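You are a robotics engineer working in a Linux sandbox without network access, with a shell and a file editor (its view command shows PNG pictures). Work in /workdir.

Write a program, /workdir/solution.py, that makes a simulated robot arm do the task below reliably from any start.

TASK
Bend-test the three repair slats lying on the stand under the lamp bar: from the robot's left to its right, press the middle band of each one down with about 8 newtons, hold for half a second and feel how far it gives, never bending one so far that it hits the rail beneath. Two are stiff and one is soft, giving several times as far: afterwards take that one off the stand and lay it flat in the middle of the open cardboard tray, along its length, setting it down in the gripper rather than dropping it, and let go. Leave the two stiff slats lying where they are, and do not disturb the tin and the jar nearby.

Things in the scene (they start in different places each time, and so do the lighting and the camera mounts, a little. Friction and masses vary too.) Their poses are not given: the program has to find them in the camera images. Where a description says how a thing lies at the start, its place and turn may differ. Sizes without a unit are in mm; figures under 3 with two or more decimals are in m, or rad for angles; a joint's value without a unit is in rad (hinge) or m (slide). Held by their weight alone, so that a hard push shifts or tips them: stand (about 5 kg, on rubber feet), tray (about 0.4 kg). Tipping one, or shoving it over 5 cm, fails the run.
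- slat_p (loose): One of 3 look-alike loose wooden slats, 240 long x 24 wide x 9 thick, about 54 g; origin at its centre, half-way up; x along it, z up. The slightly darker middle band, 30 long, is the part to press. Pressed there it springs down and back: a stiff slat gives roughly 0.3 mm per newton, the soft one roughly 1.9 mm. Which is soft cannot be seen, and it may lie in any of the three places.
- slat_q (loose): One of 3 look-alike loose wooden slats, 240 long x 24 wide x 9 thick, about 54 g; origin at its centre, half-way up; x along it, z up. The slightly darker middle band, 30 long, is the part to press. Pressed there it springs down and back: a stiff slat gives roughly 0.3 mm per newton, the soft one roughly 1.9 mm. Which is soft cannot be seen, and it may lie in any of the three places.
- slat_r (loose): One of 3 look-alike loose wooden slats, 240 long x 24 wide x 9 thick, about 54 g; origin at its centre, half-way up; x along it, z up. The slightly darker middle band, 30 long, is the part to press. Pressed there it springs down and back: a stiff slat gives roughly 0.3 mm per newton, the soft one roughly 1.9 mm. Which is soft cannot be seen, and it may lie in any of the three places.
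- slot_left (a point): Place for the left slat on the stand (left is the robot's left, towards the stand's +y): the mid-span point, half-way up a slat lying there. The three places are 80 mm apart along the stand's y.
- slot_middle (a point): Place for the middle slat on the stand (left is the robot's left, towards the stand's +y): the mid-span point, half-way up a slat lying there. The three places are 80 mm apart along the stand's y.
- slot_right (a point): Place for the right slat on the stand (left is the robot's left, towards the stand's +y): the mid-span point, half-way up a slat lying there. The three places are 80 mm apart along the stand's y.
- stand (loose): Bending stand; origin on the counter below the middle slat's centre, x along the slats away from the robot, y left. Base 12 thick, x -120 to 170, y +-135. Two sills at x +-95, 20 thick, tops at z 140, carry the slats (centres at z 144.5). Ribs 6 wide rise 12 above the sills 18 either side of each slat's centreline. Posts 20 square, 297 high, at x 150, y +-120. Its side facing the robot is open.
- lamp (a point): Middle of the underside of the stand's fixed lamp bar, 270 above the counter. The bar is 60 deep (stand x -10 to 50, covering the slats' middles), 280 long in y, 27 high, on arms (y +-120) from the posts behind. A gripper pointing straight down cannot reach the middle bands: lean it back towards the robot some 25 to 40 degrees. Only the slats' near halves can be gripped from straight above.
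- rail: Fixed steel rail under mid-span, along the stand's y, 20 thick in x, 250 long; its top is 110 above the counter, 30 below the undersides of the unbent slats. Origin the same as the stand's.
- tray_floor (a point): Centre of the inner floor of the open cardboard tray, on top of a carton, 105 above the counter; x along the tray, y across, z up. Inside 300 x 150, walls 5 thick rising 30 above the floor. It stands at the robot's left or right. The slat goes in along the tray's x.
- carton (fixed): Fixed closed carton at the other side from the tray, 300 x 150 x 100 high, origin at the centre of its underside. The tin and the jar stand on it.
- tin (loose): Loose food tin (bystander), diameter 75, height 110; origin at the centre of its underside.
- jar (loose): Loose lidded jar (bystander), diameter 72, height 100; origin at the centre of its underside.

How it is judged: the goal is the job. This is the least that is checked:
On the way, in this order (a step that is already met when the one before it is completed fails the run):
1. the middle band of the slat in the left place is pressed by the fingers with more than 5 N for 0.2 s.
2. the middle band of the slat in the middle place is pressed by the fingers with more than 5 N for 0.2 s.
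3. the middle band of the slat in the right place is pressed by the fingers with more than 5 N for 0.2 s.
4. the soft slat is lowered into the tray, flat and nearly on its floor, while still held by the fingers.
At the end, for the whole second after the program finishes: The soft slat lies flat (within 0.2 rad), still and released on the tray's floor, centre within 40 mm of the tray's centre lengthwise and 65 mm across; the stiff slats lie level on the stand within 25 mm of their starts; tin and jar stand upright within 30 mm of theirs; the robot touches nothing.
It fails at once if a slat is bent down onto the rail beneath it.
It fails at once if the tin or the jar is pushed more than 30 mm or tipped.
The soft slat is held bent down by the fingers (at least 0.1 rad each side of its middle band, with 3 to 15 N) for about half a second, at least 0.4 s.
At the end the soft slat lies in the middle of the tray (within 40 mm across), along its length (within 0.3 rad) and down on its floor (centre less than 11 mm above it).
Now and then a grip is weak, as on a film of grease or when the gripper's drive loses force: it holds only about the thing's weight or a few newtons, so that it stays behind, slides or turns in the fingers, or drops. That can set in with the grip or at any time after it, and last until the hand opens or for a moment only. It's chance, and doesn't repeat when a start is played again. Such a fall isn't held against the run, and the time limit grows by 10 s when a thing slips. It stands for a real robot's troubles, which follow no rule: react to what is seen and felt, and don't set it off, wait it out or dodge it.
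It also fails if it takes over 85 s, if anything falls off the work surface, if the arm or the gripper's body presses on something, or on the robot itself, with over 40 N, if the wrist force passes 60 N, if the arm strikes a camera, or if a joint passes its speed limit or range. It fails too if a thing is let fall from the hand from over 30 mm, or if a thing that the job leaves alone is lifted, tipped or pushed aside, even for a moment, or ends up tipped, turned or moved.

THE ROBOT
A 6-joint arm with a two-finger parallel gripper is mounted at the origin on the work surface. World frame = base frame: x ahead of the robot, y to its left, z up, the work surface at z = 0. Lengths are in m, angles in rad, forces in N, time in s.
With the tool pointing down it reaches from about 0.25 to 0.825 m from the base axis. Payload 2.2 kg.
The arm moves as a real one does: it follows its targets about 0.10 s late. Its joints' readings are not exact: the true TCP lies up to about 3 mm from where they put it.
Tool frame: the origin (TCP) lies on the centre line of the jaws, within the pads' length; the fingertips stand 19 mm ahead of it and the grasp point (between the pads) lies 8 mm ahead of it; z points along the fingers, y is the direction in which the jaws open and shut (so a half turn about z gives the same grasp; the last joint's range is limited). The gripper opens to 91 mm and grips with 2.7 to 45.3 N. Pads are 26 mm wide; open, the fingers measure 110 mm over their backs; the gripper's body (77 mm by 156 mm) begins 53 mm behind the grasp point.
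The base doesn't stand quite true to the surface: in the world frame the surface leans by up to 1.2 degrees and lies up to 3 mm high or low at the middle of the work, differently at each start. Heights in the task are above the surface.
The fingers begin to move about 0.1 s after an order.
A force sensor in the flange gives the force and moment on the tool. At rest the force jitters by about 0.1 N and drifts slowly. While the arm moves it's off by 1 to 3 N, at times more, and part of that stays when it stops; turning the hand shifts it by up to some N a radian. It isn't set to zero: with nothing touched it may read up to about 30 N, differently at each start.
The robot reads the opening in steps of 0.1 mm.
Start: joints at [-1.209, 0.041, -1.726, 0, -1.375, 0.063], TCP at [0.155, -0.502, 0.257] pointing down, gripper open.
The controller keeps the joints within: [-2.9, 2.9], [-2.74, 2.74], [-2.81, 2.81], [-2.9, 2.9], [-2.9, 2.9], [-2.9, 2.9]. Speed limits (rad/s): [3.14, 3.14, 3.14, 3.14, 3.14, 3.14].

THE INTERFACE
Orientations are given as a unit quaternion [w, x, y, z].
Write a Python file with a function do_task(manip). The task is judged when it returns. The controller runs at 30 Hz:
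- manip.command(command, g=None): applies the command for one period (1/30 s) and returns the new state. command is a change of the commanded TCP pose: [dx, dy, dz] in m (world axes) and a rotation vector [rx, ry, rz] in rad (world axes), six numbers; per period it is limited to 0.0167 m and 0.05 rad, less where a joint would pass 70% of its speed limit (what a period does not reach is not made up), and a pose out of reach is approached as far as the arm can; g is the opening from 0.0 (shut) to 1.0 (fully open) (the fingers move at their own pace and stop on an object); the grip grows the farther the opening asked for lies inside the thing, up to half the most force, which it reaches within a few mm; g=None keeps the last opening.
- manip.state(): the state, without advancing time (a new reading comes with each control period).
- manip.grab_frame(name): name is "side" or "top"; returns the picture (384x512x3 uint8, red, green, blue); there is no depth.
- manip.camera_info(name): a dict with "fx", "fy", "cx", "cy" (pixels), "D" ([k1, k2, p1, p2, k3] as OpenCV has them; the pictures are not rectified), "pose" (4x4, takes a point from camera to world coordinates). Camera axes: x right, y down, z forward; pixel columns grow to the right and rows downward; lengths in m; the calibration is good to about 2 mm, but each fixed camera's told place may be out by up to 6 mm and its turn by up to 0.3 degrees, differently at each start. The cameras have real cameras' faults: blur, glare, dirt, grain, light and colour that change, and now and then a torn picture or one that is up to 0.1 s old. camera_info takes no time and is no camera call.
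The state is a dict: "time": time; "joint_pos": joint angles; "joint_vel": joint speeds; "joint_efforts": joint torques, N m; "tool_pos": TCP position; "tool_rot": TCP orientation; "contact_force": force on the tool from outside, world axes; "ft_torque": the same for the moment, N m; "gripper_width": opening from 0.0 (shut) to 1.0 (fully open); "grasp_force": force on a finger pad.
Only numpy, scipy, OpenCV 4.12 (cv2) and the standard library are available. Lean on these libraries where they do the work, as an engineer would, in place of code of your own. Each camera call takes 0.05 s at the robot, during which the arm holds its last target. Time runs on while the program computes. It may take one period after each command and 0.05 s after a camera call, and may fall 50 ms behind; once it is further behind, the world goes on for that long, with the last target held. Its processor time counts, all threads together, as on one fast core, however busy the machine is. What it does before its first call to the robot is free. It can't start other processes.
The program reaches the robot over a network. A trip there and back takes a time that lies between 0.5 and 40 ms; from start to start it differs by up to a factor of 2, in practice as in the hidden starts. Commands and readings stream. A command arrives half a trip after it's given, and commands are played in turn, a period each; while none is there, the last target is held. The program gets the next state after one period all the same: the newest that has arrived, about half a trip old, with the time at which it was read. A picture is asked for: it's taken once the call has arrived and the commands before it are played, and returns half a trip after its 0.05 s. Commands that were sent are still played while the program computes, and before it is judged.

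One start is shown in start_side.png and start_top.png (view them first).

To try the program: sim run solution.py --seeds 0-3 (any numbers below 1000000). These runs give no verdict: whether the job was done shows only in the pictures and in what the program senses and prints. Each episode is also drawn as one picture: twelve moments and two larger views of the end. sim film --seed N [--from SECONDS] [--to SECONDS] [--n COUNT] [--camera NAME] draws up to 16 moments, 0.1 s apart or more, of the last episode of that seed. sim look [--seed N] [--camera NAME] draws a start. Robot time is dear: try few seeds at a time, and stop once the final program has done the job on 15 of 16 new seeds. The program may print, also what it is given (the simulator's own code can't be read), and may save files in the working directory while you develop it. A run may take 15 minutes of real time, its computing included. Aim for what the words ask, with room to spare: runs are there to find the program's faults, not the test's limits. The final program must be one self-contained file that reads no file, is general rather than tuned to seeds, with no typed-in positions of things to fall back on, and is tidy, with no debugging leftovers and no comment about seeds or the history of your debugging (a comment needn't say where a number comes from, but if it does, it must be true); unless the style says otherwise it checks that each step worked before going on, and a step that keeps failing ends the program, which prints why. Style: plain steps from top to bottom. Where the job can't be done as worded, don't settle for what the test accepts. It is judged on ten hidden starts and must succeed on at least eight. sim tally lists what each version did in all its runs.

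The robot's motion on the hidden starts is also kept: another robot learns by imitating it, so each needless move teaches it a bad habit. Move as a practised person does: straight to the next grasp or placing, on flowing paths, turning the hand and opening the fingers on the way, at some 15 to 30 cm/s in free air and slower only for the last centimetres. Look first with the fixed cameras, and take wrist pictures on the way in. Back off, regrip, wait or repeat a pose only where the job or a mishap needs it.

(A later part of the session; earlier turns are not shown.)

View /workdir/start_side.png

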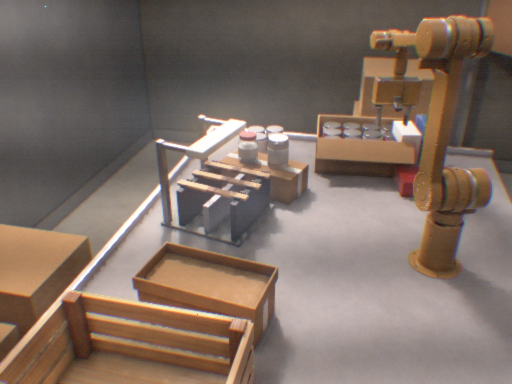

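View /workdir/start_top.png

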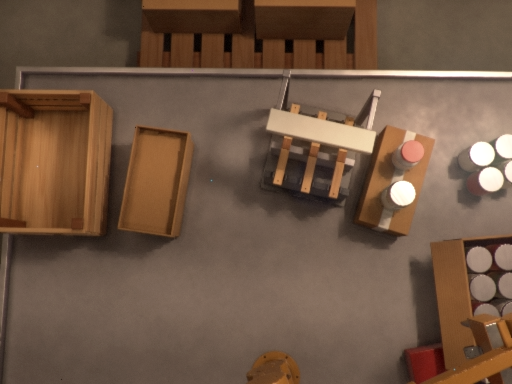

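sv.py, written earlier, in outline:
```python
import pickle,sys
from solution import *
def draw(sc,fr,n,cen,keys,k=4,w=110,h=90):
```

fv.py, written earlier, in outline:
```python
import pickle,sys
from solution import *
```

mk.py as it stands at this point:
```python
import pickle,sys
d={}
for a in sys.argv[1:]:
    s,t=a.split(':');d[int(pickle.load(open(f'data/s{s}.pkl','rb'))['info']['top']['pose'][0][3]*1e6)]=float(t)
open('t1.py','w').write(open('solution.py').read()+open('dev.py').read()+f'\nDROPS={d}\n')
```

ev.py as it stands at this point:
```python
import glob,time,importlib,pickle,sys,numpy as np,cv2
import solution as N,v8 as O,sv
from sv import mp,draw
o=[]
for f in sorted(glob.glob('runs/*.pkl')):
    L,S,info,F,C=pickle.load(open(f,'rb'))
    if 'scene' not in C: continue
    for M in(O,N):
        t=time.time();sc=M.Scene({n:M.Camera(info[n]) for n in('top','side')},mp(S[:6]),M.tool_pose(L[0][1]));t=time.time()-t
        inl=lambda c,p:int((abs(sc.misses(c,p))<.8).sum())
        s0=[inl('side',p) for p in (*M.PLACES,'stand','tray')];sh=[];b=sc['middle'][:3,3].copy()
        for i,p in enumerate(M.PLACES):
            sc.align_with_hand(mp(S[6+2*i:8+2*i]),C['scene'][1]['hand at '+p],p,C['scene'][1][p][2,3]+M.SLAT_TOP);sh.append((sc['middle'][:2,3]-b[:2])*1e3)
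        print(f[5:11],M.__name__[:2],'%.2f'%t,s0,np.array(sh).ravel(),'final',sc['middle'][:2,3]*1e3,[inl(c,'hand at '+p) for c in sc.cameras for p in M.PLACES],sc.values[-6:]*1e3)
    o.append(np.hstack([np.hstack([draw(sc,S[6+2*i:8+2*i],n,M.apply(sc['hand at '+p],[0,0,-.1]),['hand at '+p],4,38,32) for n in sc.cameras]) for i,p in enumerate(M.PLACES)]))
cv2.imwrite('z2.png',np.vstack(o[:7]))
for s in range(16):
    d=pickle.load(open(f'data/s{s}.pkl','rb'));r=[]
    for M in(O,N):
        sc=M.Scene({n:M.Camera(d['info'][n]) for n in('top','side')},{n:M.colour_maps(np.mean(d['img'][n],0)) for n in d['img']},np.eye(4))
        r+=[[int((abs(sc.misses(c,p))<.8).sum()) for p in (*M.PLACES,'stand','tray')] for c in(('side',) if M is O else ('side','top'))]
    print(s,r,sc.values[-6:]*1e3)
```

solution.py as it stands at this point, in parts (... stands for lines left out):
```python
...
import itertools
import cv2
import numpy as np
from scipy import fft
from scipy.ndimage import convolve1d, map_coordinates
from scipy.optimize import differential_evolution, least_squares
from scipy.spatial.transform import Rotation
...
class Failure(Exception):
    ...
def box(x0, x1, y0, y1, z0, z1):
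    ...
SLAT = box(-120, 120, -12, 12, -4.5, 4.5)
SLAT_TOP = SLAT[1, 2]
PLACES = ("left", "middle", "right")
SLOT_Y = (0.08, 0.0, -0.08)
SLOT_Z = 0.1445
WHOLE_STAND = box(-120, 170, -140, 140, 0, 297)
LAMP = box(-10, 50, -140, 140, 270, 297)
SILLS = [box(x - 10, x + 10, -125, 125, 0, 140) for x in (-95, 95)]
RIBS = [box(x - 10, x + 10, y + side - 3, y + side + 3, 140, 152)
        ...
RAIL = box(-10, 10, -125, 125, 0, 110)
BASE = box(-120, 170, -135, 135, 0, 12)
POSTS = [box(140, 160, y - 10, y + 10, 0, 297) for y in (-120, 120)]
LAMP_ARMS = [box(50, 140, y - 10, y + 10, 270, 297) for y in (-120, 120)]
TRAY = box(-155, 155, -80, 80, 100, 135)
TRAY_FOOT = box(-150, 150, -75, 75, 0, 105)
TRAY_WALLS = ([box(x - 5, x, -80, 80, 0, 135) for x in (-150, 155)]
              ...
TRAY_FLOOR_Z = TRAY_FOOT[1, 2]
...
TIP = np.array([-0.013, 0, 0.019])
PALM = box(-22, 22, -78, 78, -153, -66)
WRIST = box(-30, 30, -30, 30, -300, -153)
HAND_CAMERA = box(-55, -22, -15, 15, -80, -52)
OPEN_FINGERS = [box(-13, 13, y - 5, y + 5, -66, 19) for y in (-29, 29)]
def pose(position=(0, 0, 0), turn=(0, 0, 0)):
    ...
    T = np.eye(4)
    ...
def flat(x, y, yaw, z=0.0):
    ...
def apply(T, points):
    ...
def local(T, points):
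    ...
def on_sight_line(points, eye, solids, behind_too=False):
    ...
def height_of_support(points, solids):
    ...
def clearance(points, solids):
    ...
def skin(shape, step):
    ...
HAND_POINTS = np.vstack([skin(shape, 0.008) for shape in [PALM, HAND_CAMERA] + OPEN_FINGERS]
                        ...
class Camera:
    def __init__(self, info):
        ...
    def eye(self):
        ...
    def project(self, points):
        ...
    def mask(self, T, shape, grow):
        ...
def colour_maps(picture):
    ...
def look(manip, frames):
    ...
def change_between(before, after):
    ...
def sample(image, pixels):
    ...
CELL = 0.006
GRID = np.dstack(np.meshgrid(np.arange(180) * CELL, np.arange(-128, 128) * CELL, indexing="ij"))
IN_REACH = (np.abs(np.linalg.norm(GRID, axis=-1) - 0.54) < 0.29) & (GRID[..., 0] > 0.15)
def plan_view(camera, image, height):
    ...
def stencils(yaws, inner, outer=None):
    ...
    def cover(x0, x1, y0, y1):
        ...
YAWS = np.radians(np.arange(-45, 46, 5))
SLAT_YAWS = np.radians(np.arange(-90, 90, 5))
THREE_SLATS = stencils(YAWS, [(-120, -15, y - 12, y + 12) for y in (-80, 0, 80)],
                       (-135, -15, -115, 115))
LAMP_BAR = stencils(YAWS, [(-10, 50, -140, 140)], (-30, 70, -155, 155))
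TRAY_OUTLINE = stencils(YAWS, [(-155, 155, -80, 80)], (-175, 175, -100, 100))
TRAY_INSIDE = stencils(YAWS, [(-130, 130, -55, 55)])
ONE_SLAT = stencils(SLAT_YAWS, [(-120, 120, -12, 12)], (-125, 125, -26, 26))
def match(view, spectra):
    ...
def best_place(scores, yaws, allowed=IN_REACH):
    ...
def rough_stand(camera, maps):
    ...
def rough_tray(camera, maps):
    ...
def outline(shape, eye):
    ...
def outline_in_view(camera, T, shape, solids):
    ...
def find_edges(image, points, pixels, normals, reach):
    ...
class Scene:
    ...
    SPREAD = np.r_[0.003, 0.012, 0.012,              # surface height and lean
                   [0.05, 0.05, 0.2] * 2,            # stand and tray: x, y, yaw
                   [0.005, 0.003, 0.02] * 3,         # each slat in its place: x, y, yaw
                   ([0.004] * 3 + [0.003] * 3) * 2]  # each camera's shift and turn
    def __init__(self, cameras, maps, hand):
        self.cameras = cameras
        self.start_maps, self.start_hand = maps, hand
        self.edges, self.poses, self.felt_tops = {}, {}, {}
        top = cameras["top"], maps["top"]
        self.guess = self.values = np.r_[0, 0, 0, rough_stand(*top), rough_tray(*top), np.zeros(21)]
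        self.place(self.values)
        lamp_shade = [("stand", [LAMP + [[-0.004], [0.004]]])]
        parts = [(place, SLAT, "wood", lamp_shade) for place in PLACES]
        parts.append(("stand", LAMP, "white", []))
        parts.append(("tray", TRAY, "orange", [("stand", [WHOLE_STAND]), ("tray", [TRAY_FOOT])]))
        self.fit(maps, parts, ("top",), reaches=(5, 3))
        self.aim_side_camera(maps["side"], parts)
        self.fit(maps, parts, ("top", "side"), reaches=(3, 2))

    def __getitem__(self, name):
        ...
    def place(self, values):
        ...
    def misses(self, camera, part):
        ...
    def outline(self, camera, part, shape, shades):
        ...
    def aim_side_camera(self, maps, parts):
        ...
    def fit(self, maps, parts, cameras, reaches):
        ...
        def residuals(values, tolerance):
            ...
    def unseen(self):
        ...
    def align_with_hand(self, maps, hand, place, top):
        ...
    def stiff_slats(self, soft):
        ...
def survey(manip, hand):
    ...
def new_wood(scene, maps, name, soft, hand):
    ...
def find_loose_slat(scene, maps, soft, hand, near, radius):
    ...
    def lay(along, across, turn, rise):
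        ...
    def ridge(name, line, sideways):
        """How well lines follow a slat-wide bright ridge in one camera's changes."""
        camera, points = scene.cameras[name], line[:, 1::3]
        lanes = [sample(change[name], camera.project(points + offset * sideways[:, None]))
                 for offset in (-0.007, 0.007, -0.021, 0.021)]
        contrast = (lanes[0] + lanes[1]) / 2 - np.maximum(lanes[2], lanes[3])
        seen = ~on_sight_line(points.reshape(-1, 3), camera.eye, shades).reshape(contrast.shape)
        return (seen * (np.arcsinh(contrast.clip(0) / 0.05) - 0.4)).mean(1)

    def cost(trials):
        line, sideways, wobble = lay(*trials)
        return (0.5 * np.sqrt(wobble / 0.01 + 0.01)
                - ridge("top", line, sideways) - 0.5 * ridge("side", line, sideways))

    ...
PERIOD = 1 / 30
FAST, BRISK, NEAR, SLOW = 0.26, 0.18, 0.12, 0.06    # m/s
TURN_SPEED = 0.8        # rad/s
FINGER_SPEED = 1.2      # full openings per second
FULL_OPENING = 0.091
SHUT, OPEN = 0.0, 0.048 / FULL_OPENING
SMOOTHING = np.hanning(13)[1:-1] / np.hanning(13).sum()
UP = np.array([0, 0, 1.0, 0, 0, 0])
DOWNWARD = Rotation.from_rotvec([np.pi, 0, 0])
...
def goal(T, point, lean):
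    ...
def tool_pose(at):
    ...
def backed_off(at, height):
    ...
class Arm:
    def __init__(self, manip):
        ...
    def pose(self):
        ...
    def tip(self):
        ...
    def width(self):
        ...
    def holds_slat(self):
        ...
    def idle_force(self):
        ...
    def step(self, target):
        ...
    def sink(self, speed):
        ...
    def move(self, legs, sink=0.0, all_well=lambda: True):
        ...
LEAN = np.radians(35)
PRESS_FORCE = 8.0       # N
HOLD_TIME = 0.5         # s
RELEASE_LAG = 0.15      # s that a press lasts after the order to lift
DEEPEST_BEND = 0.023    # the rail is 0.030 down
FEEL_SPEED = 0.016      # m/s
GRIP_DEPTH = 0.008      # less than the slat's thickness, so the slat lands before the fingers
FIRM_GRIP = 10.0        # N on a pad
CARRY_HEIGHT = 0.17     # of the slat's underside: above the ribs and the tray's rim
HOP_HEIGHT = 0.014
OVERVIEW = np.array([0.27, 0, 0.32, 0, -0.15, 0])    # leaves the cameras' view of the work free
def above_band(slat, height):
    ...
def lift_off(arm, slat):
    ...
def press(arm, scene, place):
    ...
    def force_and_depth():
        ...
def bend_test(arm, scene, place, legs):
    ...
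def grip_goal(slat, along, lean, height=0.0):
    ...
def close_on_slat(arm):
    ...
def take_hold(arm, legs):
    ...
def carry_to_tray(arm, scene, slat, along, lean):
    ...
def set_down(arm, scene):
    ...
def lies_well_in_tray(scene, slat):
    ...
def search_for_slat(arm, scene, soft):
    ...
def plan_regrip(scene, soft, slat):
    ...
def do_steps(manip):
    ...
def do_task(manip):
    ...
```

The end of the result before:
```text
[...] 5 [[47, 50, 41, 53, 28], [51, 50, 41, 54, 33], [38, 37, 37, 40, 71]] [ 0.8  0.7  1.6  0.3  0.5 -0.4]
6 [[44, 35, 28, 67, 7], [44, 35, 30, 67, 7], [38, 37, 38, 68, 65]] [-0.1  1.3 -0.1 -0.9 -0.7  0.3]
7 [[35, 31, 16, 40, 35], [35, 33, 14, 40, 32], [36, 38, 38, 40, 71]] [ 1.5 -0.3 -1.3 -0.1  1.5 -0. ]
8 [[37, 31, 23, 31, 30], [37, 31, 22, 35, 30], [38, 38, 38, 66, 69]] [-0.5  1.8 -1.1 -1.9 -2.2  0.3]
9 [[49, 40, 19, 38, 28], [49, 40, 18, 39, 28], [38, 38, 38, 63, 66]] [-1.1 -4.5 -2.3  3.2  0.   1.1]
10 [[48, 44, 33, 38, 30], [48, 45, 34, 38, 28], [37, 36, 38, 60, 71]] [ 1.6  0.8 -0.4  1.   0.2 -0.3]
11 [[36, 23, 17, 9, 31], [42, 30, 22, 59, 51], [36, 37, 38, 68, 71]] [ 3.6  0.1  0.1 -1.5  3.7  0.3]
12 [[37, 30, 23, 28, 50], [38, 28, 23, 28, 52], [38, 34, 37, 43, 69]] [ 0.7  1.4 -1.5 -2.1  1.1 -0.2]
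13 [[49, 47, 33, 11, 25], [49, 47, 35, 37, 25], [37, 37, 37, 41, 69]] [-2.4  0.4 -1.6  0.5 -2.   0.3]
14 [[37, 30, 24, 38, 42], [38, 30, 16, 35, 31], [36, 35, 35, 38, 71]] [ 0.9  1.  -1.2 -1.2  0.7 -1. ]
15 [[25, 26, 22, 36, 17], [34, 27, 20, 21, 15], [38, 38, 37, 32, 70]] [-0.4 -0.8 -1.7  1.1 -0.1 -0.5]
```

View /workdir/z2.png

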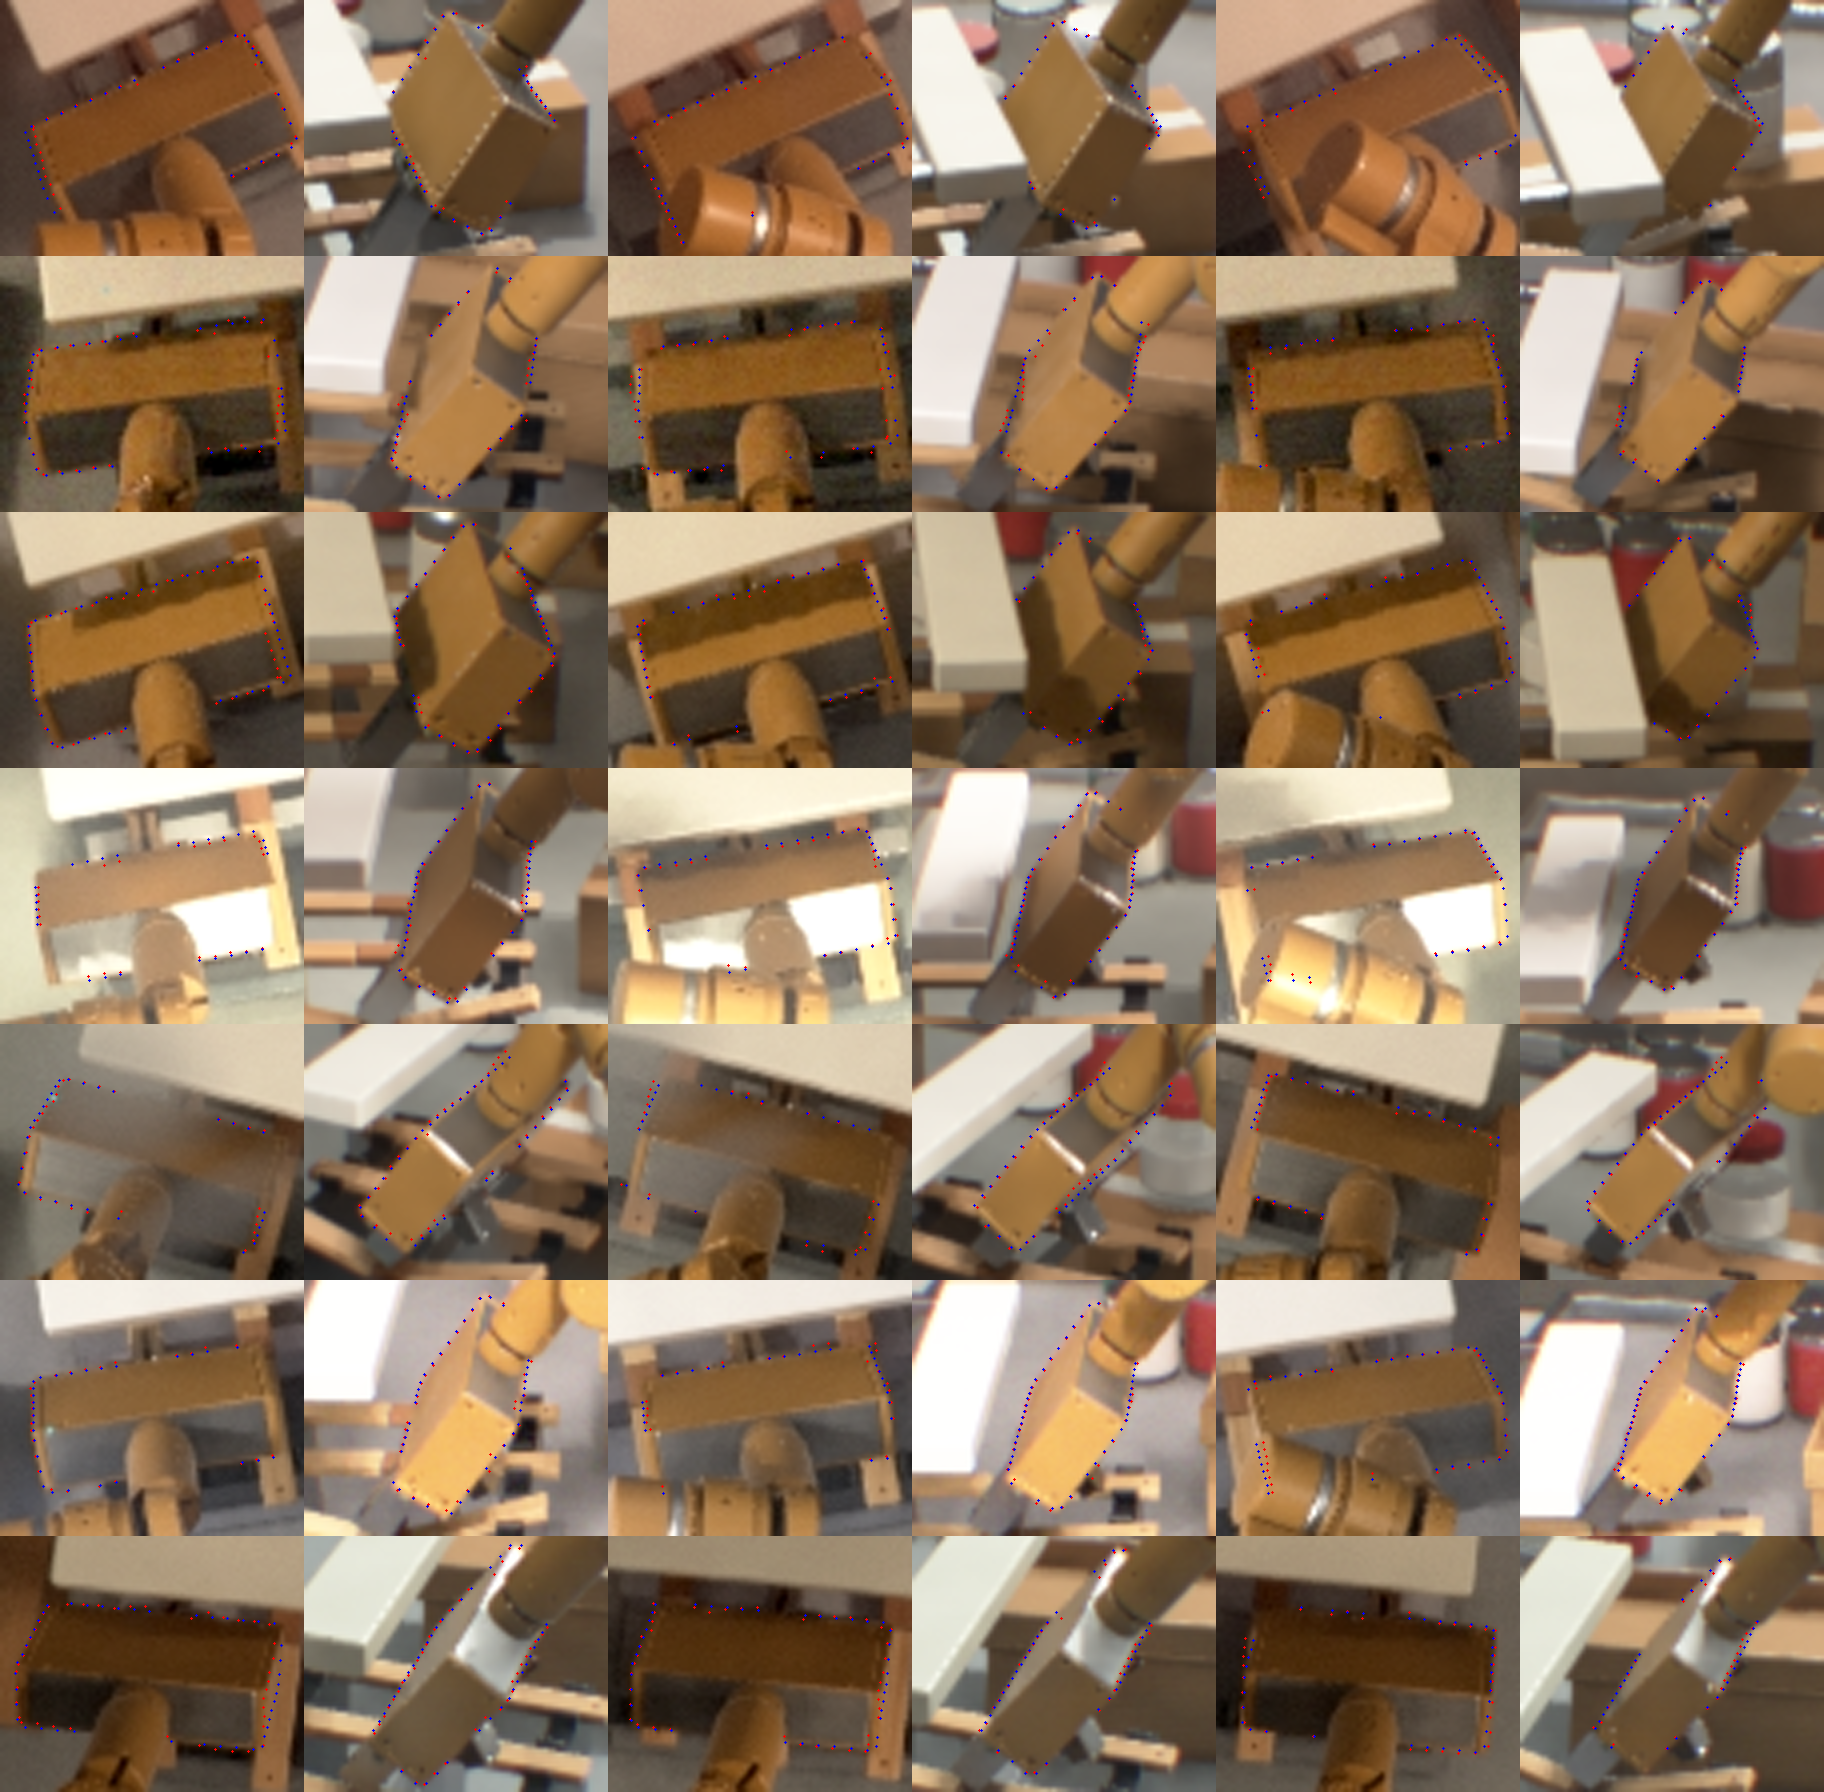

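```bash
cd /workdir; python3 - <<'E'
t=open('solution.py').read()
def rep(a,b):
    global t
    assert t.count(a)==1,a
    t=t.replace(a,b)
rep('''        """How well lines follow a slat-wide bright ridge in one camera's changes."""
        camera, points = scene.cameras[name], line[:, 1::3]
''','''        """How well lines follow a slat-wide ridge in one camera's changes that ends with them."""
        camera, middle = scene.cameras[name], line.mean(1, keepdims=True)
        points = np.hstack([line[:, 1::3], middle + 1.08 * (line[:, [0, -1]] - middle)])
''')
rep('''        return (seen * (np.arcsinh(contrast.clip(0) / 0.05) - 0.4)).mean(1)
''','''        strength = seen * np.arcsinh(contrast.clip(0) / 0.05)
        return (strength - 0.4 * seen)[:, :-2].mean(1) - 0.2 * strength[:, -2:].sum(1)
''')
rep('- 0.5 * ridge("side"','- 0.35 * ridge("side"')
rep('("top",), reaches=(5, 3))','("top",), reaches=(6, 4, 2))')
open('solution.py','w').write(t)
E
cat > ev2.py <<'E'
import glob,pickle,numpy as np,cv2
import solution as N,v8 as O
from sv import mp,draw
from fv import replay
for s in range(16):
    d=pickle.load(open(f'data/s{s}.pkl','rb'));r=[]
    for M in(O,N):
        sc=M.Scene({n:M.Camera(d['info'][n]) for n in('top','side')},{n:M.colour_maps(np.mean(d['img'][n],0)) for n in d['img']},np.eye(4))
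        r+=[sc.values[6:9]*1e3,[int((abs(sc.misses(c,'tray'))<.8).sum()) for c in sc.cameras]]
    print(s,*r)
for f in sorted(glob.glob('runs/*.pkl')):
    k=f[5:11]
    if not pickle.load(open(f,'rb'))[3]: continue
    for (sc,maps,fr,soft,hand,near,rad),F in list(zip(replay(k),pickle.load(open(f,'rb'))[3]))[:2]:
        T=N.find_loose_slat(sc,maps,soft,hand,near,rad);print(k,*[None if x is None else N.local(sc['tray'],x[:3,3])*1e3 for x in(F[-1],T)])
E
OMP_NUM_THREADS=1 OPENBLAS_NUM_THREADS=1 python3 ev2.py
```

```text
0 [ 367.3  378.9 -134.5] [70, 48] [ 367.4  378.8 -134.4] [70, 48]
1 [390.7 385.7 -64.6] [71, 42] [390.6 385.7 -64.2] [71, 42]
2 [ 513.9 -278.4  -43.5] [66, 12] [ 513.8 -278.7  -43.4] [66, 11]
3 [ 389.5  362.6 -150.6] [71, 24] [ 389.7  359.3 -149.5] [32, 14]
4 [413.9 282.2  59.9] [71, 20] [411.4 286.6  59.1] [70, 30]
5 [ 390.3 -332.    12.2] [71, 28] [ 390.2 -331.8   12. ] [71, 34]
6 [ 447.5 -337.9   45.5] [67, 7] [ 447.8 -338.6   45.2] [63, 7]
7 [389.2 315.4 -98.6] [71, 35] [390.  314.7 -99. ] [68, 34]
8 [ 403.4 -247.2  123.8] [69, 30] [ 403.4 -247.1  124.6] [68, 30]
9 [541.7 260.5 -62.4] [65, 28] [542.  260.8 -61.8] [66, 28]
10 [ 473.2 -314.9  105.7] [71, 30] [ 473.2 -314.6  106.1] [71, 28]
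11 [458.7 398.4 -83.8] [71, 31] [463.  399.3 -86.4] [71, 51]
12 [408.6 369.   53.1] [68, 50] [408.5 369.2  53.3] [69, 51]
13 [ 549.8 -247.8   80. ] [69, 25] [ 550.  -249.1   80.9] [69, 25]
14 [ 374.7 -302.3  125.2] [71, 42] [ 373.5 -307.5  127.4] [71, 31]
15 [ 582.5 -299.3  125. ] [70, 17] [ 581.8 -299.8  124.7] [70, 16]
320311 [ 38.6   0.1 134.1] [  6.3   5.5 109.5]
320311 [-31.7   2.1 124.5] [ -5.7   5.9 109.5]
332380 [ -2.    1.7 109.5] [ -2.2   3.  109.5]
336197 [ 117.  -264.2  144.5] [ 111.8 -266.5  144.5]
339302 [ 174.9 -312.4  144.5] [ 168.4 -314.4  144.5]
339302 [ -2.8  -1.4 109.5] [ -2.8  -0.7 109.5]
341021 [  5.1 -16.8 109.5] [  5.3 -17.1 109.5]
341021 [ -0.3   1.5 109.5] [ -0.1   1.4 109.5]
344261 [185.4 324.8 153.5] [182.4 324.4 153.5]
344261 [  0.3   3.7 109.5] [  0.3   3.4 109.5]
350501 [ 44.  169.3   4.5] [ 39.6 169.5   4.5]
350501 [ -1.6   1.1 109.5] [ -1.5   1.2 109.5]
356862 [46.9 92.5  4.5] [43.3 92.1  4.5]
364691 None [ -1.2  -0.8 109.5]
364691 None [ -0.4  -1.7 109.5]
374459 [ 120.  -330.4  144.5] [ 119.9 -330.2  144.5]
374459 [  3.7  -0.6 109.5] [  3.1  -1.2 109.5]
374974 [ -1.9   4.1 109.5] [ -1.7   3.8 109.5]
374974 [-28.8  53.8 109.5] [ -0.8  -0.6 109.5]
```

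```bash
cd /workdir; python3 -m pyflakes solution.py 2>&1 | head; sed -n '/^PERIOD/,$p' solution.py; sim run solution.py --seeds 110,200-207 | grep -v "is the soft\|drawn\|printed"
```

```text
PERIOD = 1 / 30
FAST, BRISK, NEAR, SLOW = 0.26, 0.18, 0.12, 0.06    # m/s
TURN_SPEED = 0.8        # rad/s
FINGER_SPEED = 1.2      # full openings per second
FULL_OPENING = 0.091
SHUT, OPEN = 0.0, 0.048 / FULL_OPENING
SMOOTHING = np.hanning(13)[1:-1] / np.hanning(13).sum()
UP = np.array([0, 0, 1.0, 0, 0, 0])
DOWNWARD = Rotation.from_rotvec([np.pi, 0, 0])

# A "goal" is six numbers: the position of TIP, then the hand's yaw, pitch and roll.


def goal(T, point, lean):
    """TIP at a point of frame T, the jaws across its x axis, the hand leaning back along it."""
    turn = Rotation.from_matrix(T[:3, :3]) * Rotation.from_rotvec([0, -lean, 0])
    return np.r_[apply(T, point), turn.as_euler("ZYX")]


def tool_pose(at):
    turn = Rotation.from_euler("ZYX", at[3:]) * DOWNWARD
    return pose(at[:3] - turn.apply(TIP), turn.as_rotvec())


def backed_off(at, height):
    """A goal drawn back along the fingers until it is higher by height."""
    fingers = tool_pose(at)[:3, 2]
    return at + np.r_[fingers * height / fingers[2], 0, 0, 0]


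class Arm:
    def __init__(self, manip):
        self.manip = manip
        self.state = manip.state()
        self.forces = [self.state["contact_force"]]
        self.opening = self.state["gripper_width"]
        turn = Rotation.from_matrix(self.pose[:3, :3]) * DOWNWARD
        self.target = np.r_[self.tip, turn.as_euler("ZYX")]

    @property
    def pose(self):
        turn = Rotation.from_quat(np.roll(self.state["tool_rot"], -1))
        return pose(self.state["tool_pos"], turn.as_rotvec())

    @property
    def tip(self):
        return apply(self.pose, TIP)

    @property
    def width(self):
        return self.state["gripper_width"] * FULL_OPENING

    def holds_slat(self):
        return abs(self.width - 2 * SLAT[1, 1]) < 0.005

    def idle_force(self):
        """The sensor's offset, from the last readings; call it in free air."""
        return np.median(self.forces[-10:], axis=0)

    def step(self, target):
        old, new = tool_pose(self.target), tool_pose(target)
        turn = Rotation.from_matrix(new[:3, :3] @ old[:3, :3].T).as_rotvec()
        self.state = self.manip.command(np.r_[new[:3, 3] - old[:3, 3], turn], self.opening)
        self.forces.append(self.state["contact_force"])
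        self.target = target

    def sink(self, speed):
        self.step(self.target - UP * speed * PERIOD)

    def move(self, legs, sink=0.0, all_well=lambda: True):
        """Flow through legs of (goal, speed, opening), ending at rest or sinking at a speed.

        Brakes and returns False as soon as all_well() does not hold.
        """
        goals = np.array([self.target] + [leg[0] for leg in legs])
        openings = [self.opening] + [leg[2] for leg in legs]
        change = np.diff(goals, axis=0)
        wrists = np.array([apply(tool_pose(at), WRIST[0] * [0, 0, 1]) for at in goals])
        twist = np.diff(np.arctan2(wrists[:, 1], wrists[:, 0]) - goals[:, 3])    # hand against arm
        durations = np.max([np.linalg.norm(change[:, :3], axis=1) / [leg[1] for leg in legs],
                            np.linalg.norm(change[:, 3:], axis=1) / TURN_SPEED,
                            np.abs(twist) / TURN_SPEED,
                            np.abs(np.diff(openings)) / FINGER_SPEED,
                            np.full(len(legs), PERIOD)], axis=0)
        ends = np.r_[0, np.cumsum(durations)]
        half = len(SMOOTHING) // 2
        times = np.arange(1 - half, np.ceil(ends[-1] / PERIOD) + 2 * half + 1) * PERIOD
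        path = np.array([np.interp(times, ends, column) for column in goals.T]).T
        path -= np.outer((times - ends[-1]).clip(0), UP * sink)
        path = convolve1d(path, SMOOTHING, axis=0, mode="nearest")[:-half]
        for time, target in zip(times, path):
            self.opening = openings[np.clip(np.searchsorted(ends, time), 1, len(legs))]
            stride = target - self.target
            self.step(target)
            if not all_well():
                for share in np.linspace(0.8, 0, 5):
                    self.step(self.target + share * stride)
                return False
        return True


# ---------------------------------------------------------------- the steps

LEAN = np.radians(35)
PRESS_FORCE = 8.0       # N
HOLD_TIME = 0.5         # s
RELEASE_LAG = 0.15      # s that a press lasts after the order to lift
DEEPEST_BEND = 0.023    # the rail is 0.030 down
FEEL_SPEED = 0.016      # m/s
GRIP_DEPTH = 0.008      # less than the slat's thickness, so the slat lands before the fingers
FIRM_GRIP = 10.0        # N on a pad
CARRY_HEIGHT = 0.17     # of the slat's underside: above the ribs and the tray's rim
HOP_HEIGHT = 0.014
OVERVIEW = np.array([0.27, 0, 0.32, 0, -0.15, 0])    # leaves the cameras' view of the work free


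def above_band(slat, height):
    return goal(slat, (0, 0, SLAT_TOP + height), LEAN)


def lift_off(arm, slat):
    """Legs that take the fingertips off a pressed slat without dragging it.

    The elbow sticks as it reverses, which pulls the tip towards the base; a push out cancels that.
    """
    outwards = np.r_[arm.tip[:2] / np.linalg.norm(arm.tip[:2]), 0, 0, 0, 0]
    eased = arm.target + 0.003 * outwards + 0.006 * UP
    clear = eased + UP * (slat[2, 3] + SLAT_TOP + HOP_HEIGHT - eased[2])
    return [(eased, SLOW, SHUT), (clear, NEAR if clear[2] - eased[2] > 0.02 else SLOW, SHUT)]


def press(arm, scene, place):
    """Press the band below the sinking fingertips and hold; its give in m/N, or None if amiss."""
    idle = first_idle = arm.idle_force()[2]
    seen_top = scene[place][2, 3] + SLAT_TOP
    top, deadline = arm.tip[2], arm.state["time"] + 5

    def force_and_depth():
        return np.mean(arm.forces[-2:], axis=0)[2] - idle, top - arm.tip[2]

    # Load the slat, the faster the softer it proves, up to the force or the deepest safe bend.
    while True:
        force, depth = force_and_depth()
        if force < 3 and arm.state["grasp_force"] < 0.05:
            top, depth = arm.tip[2], 0
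            idle = np.clip(arm.idle_force()[2], first_idle - 1.5, first_idle + 1.5)
        if force > PRESS_FORCE - 1 or top - arm.target[2] > DEEPEST_BEND + 0.002:
            break
        if top < seen_top - 0.012 or arm.state["time"] > deadline:
            print(f"{place} slat: not felt where it was seen")
            return None
        softness = max(depth / max(force, 2) - 0.0005, 0)
        arm.sink(min(0.045, (PRESS_FORCE - force) * (FEEL_SPEED / PRESS_FORCE + 4 * softness)))

    # Hold: settle on the force, and use the pause to picture the resting hand.
    end = arm.state["time"] + HOLD_TIME - RELEASE_LAG
    for _ in range(3):
        force, depth = force_and_depth()
        arm.sink(3 * min((PRESS_FORCE - force) * depth / max(force, 2), DEEPEST_BEND - depth))
    maps = look(arm.manip, 1)
    arm.step(arm.target)
    while arm.state["time"] < end:
        arm.step(arm.target)

    force, depth = force_and_depth()
    print(f"{place} slat: gave {1000 * depth:.1f} mm under {force:.1f} N")
    if force < 5.5 or top > seen_top + 0.012:
        return None
    scene.align_with_hand(maps, arm.pose, place, top)
    return depth / force


def bend_test(arm, scene, place, legs):
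    """Follow legs to just above a slat's band and measure its give, in m/N."""
    for _ in range(3):
        arm.move(legs, sink=FEEL_SPEED)
        give = press(arm, scene, place)
        if give is not None:
            return give
        legs = lift_off(arm, scene[place]) + [(above_band(scene[place], 0.01), SLOW, SHUT)]
    raise Failure(f"the {place} slat could not be pressed properly in three tries")


def grip_goal(slat, along, lean, height=0.0):
    """The gripping goal, with the pads' contact patch centred at a distance along the slat."""
    patch = 0.013 * np.clip(1 - lean / LEAN, 0, 1) + 0.002
    return goal(slat, (along - patch, 0, SLAT_TOP - GRIP_DEPTH + height), lean)


def close_on_slat(arm):
    """Shut the fingers, giving way sideways so as not to force the slat against a rib."""
    idle, jaws = arm.idle_force(), arm.pose[:3, 1]
    arm.opening = SHUT
    settled = 0
    for _ in range(30):
        push = (arm.state["contact_force"] - idle) @ jaws
        give_way = np.clip(0.003 * (push - np.clip(push, -1.5, 1.5)), -0.03, 0.03)
        arm.step(arm.target + np.r_[jaws, 0, 0, 0] * give_way * PERIOD)
        settled = settled + 1 if arm.holds_slat() and abs(push) < 3 else 0
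        if settled >= 5 or arm.width < 0.005:
            break


def take_hold(arm, legs):
    """Bring the open fingers round the slat and grip it; False if they do not end up holding it."""
    start = arm.idle_force()
    if not arm.move(legs, all_well=lambda: np.linalg.norm(arm.state["contact_force"] - start) < 22):
        print("the hand met something on its way to the slat")
        return False
    close_on_slat(arm)
    if arm.holds_slat() and arm.state["grasp_force"] < FIRM_GRIP:
        print("the grip feels weak; gripping again")
        arm.move([(arm.target, SLOW, OPEN)])
        close_on_slat(arm)
    if not arm.holds_slat():
        arm.move([(arm.target, SLOW, OPEN)])
        return False
    return True


def carry_to_tray(arm, scene, slat, along, lean):
    """Lift the slat and bring it, sinking, to just over the tray's floor; False if it is lost."""
    lowest = apply(slat, SLAT * [1, 0, 0] - [0, 0, SLAT_TOP])[:, 2].min()
    rise = max(scene["stand"][2, 3] + CARRY_HEIGHT - lowest, 0.025)
    freed = arm.target + 0.008 * UP
    lifted = backed_off(freed, rise - 0.008)
    bed = scene["tray"] @ pose((0, 0, TRAY_FLOOR_Z + SLAT_TOP))
    over = grip_goal(bed, along, lean, CARRY_HEIGHT - TRAY_FLOOR_Z)
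    legs = [(freed, SLOW, SHUT), (lifted, NEAR, SHUT)]

    # Until it is past the end of the lamp bar, the turning hand must stay behind it.
    start, end = local(scene["stand"], [lifted[:3], over[:3]])
    past = np.sign(end[1]) * (LAMP[1, 1] + PALM[1, 1])
    if abs(start[1]) < abs(past) < abs(end[1]):
        share = (past - start[1]) / (end[1] - start[1])
        via = lifted + share * (over - lifted)
        ahead = share * (end[0] - start[0]) + PALM[1, 1] * abs(via[3] - lifted[3])
        via[:3] -= max(ahead, 0) * scene["stand"][:3, 0]
        legs.append((via, FAST, SHUT))
    legs += [(over, FAST, SHUT), (grip_goal(bed, along, lean, 0.012), NEAR, SHUT)]
    return arm.move(legs, sink=FEEL_SPEED, all_well=arm.holds_slat)


def set_down(arm, scene):
    """Lower until the floor bears the slat, let go and back off; False if it was lost first."""
    idle = arm.idle_force()[2]
    lowest = scene["tray"][2, 3] + TRAY_FLOOR_Z - 0.012
    borne = 0
    while borne < 3 and arm.holds_slat():
        if arm.tip[2] < lowest:
            raise Failure("the tray's floor was not felt where it was seen")
        borne = borne + 1 if arm.state["contact_force"][2] - idle > 2.2 else 0
        arm.sink(-FEEL_SPEED if borne else 0.75 * FEEL_SPEED)
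    held = arm.holds_slat()
    arm.opening = OPEN
    for _ in range(15):
        arm.step(arm.target)
        if arm.width > 0.03:
            break
    away = goal(scene["tray"], (-0.08, 0, TRAY_FLOOR_Z + 0.115), LEAN)
    arm.move([(arm.target + 0.025 * UP, NEAR, OPEN), (away, FAST, OPEN)])
    return held


def lies_well_in_tray(scene, slat):
    if slat is None:
        return False
    x, y, z = local(scene["tray"], slat[:3, 3])
    direction = slat[:3, 0] @ scene["tray"][:3, :3]
    return (abs(x) < 0.03 and abs(y) < 0.03 and z < TRAY_FLOOR_Z + 0.01
            and abs(direction[1]) < 0.2 and abs(direction[2]) < 0.1)


def search_for_slat(arm, scene, soft):
    """After a mishap: clear the view and find where the slat has come to rest."""
    near = arm.tip
    raised = backed_off(arm.target, max(0.28 - arm.target[2], 0))
    arm.move([(raised, FAST, arm.opening), (OVERVIEW, FAST, OPEN)])
    for _ in range(3):
        maps = look(arm.manip, 3)
        slat = find_loose_slat(scene, maps, soft, tool_pose(arm.target), near, 0.2)
        if slat is not None:
            return slat
    raise Failure("the soft slat has slipped and cannot be seen")


def plan_regrip(scene, soft, slat):
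    """The grip nearest the slat's middle that the hand has room for: (slat frame, along, lean)."""
    obstacles = [(scene["stand"], [LAMP, RAIL, BASE] + SILLS + RIBS + POSTS + LAMP_ARMS),
                 (scene["tray"], TRAY_WALLS)] + scene.stiff_slats(soft)
    choices = []
    for frame in (slat, slat @ flat(0, 0, np.pi)):
        for along, lean in itertools.product(np.linspace(-0.105, 0.105, 15), np.linspace(0, LEAN, 4)):
            yaw, pitch = grip_goal(frame, along, lean)[3:5]
            if abs(yaw) < 1.8 and -0.8 < pitch < 0.4:
                choices.append((abs(along) + 0.01 * abs(pitch) + 0.01 * abs(yaw), frame, along, lean))
    choices.sort(key=lambda choice: choice[0])
    for room in (0.01, 0.004):
        for _, frame, along, lean in choices:
            at = grip_goal(frame, along, lean)
            if all(clearance(apply(tool_pose(backed_off(at, height)), HAND_POINTS), obstacles) > room
                   for height in (0, 0.02, 0.05, 0.09, 0.14, 0.2)):
                return frame, along, lean
    raise Failure("the soft slat has fallen where the hand has no room to grip it")


def do_steps(manip):
    # 1. Find the stand, its slats and the tray.
    arm = Arm(manip)
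    scene = survey(manip, arm.pose)

    # 2. Bend-test the slats from left to right, coming in under the lamp bar with shut fingers.
    first = above_band(scene["left"], 0.012)
    gives = {}
    legs = [(backed_off(first, 0.13), FAST, SHUT), (backed_off(first, 0.02), FAST, SHUT),
            (first, NEAR, SHUT)]
    for place, following in zip(PLACES, PLACES[1:] + (None,)):
        gives[place] = bend_test(arm, scene, place, legs)
        legs = lift_off(arm, scene[place])
        if following:
            legs += [(above_band(scene[following], HOP_HEIGHT), BRISK, SHUT),
                     (above_band(scene[following], 0.005), SLOW, SHUT)]

    # 3. The soft slat gives several times as far as the others.
    _, runner_up, soft = sorted(gives, key=gives.get)
    if gives[soft] < 1.8 * gives[runner_up]:
        raise Failure("no slat is clearly softer than the others")
    print(f"the {soft} slat is the soft one")

    # 4. Grip it by its middle, where it balances, and lay it in the tray.
    slat, along, lean = scene[soft], 0.0, LEAN
    legs.append((grip_goal(slat, along, lean, GRIP_DEPTH + HOP_HEIGHT), BRISK, OPEN))
    for _ in range(4):
        laid = (take_hold(arm, legs + [(grip_goal(slat, along, lean), SLOW, OPEN)])
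                and carry_to_tray(arm, scene, slat, along, lean)
                and set_down(arm, scene))

        # 5. See that it lies there. If not, or if it slipped, find it and take it up again.
        if laid:
            slat = find_loose_slat(scene, look(manip, 2), soft, tool_pose(arm.target),
                                   scene["tray"][:3, 3], 0.08)
        if not (laid and lies_well_in_tray(scene, slat)):
            print("the slat is not seen in its place" if laid else "the slat is not in the fingers")
            slat = search_for_slat(arm, scene, soft)
        if laid and lies_well_in_tray(scene, slat):
            print("the soft slat lies in the tray")
            return
        slat, along, lean = plan_regrip(scene, soft, slat)
        close_by = grip_goal(slat, along, lean, 0.015)
        legs = [(backed_off(close_by, OVERVIEW[2] - close_by[2]), FAST, OPEN), (close_by, BRISK, OPEN)]
    raise Failure("the soft slat could not be laid in the tray in four tries")


def do_task(manip):
    try:
        do_steps(manip)
    except Failure as reason:
        print("Stopped:", reason)
seed 110: ran (20.57 s, 0.9 s of it while the program computed)
  peaks (forces smoothed over 0.04 s; joint_speed as a share of its limit): {'wrist_N': 7.94, 'joint_speed': 0.46}
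    left slat: gave 3.6 mm under 7.6 N
    middle slat: gave 3.7 mm under 7.9 N
    right slat: gave 20.5 mm under 7.3 N
    the soft slat lies in the tray
seed 200: ran (20.62 s, 0.85 s of it while the program computed)
  peaks (forces smoothed over 0.04 s; joint_speed as a share of its limit): {'wrist_N': 12.5, 'joint_speed': 0.26}
    left slat: gave 20.0 mm under 8.0 N
    middle slat: gave 3.8 mm under 7.4 N
    right slat: gave 4.2 mm under 7.5 N
    the soft slat lies in the tray
seed 201: ran (19.88 s, 0.85 s of it while the program computed)
  peaks (forces smoothed over 0.04 s; joint_speed as a share of its limit): {'wrist_N': 8.2, 'joint_speed': 0.45}
    left slat: gave 3.7 mm under 8.0 N
    middle slat: gave 3.6 mm under 7.6 N
    right slat: gave 19.2 mm under 7.9 N
    the soft slat lies in the tray
seed 202: ran (20.67 s, 0.8 s of it while the program computed)
  peaks (forces smoothed over 0.04 s; joint_speed as a share of its limit): {'wrist_N': 9.01, 'joint_speed': 0.31}
    left slat: gave 19.5 mm under 7.5 N
    middle slat: gave 3.7 mm under 7.8 N
    right slat: gave 4.2 mm under 8.7 N
    the soft slat lies in the tray
seed 203: ran (20.81 s, 0.88 s of it while the program computed)
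  peaks (forces smoothed over 0.04 s; joint_speed as a share of its limit): {'wrist_N': 9.03, 'joint_speed': 0.24}
    left slat: gave 20.3 mm under 7.7 N
    middle slat: gave 3.6 mm under 8.1 N
    right slat: gave 4.0 mm under 8.5 N
    the soft slat lies in the tray
seed 204: ran (25.07 s, 1.11 s of it while the program computed)
  peaks (forces smoothed over 0.04 s; joint_speed as a share of its limit): {'wrist_N': 12.09, 'joint_speed': 0.31}
    left slat: gave 4.2 mm under 7.8 N
    middle slat: gave 3.7 mm under 7.8 N
    right slat: gave 21.1 mm under 8.3 N
    the slat is not in the fingers
    the soft slat lies in the tray
seed 205: ran (20.27 s, 0.8 s of it while the program computed)
  peaks (forces smoothed over 0.04 s; joint_speed as a share of its limit): {'wrist_N': 8.25, 'joint_speed': 0.27}
    left slat: gave 4.0 mm under 8.0 N
    middle slat: gave 3.7 mm under 7.4 N
    right slat: gave 21.6 mm under 7.8 N
    the soft slat lies in the tray
seed 206: ran (20.22 s, 0.92 s of it while the program computed)
  peaks (forces smoothed over 0.04 s; joint_speed as a share of its limit): {'wrist_N': 8.79, 'joint_speed': 0.41}
    left slat: gave 4.0 mm under 7.6 N
    middle slat: gave 22.3 mm under 7.7 N
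    right slat: gave 4.5 mm under 8.1 N
    the soft slat lies in the tray
seed 207: ran (22.83 s, 1.14 s of it while the program computed)
  peaks (forces smoothed over 0.04 s; joint_speed as a share of its limit): {'wrist_N': 9.34, 'joint_speed': 0.33}
    left slat: gave 5.1 mm under 9.0 N
    middle slat: gave 4.3 mm under 7.6 N
    right slat: gave 22.2 mm under 7.9 N
    the slat is not seen in its place
    the soft slat lies in the tray
9 run
```

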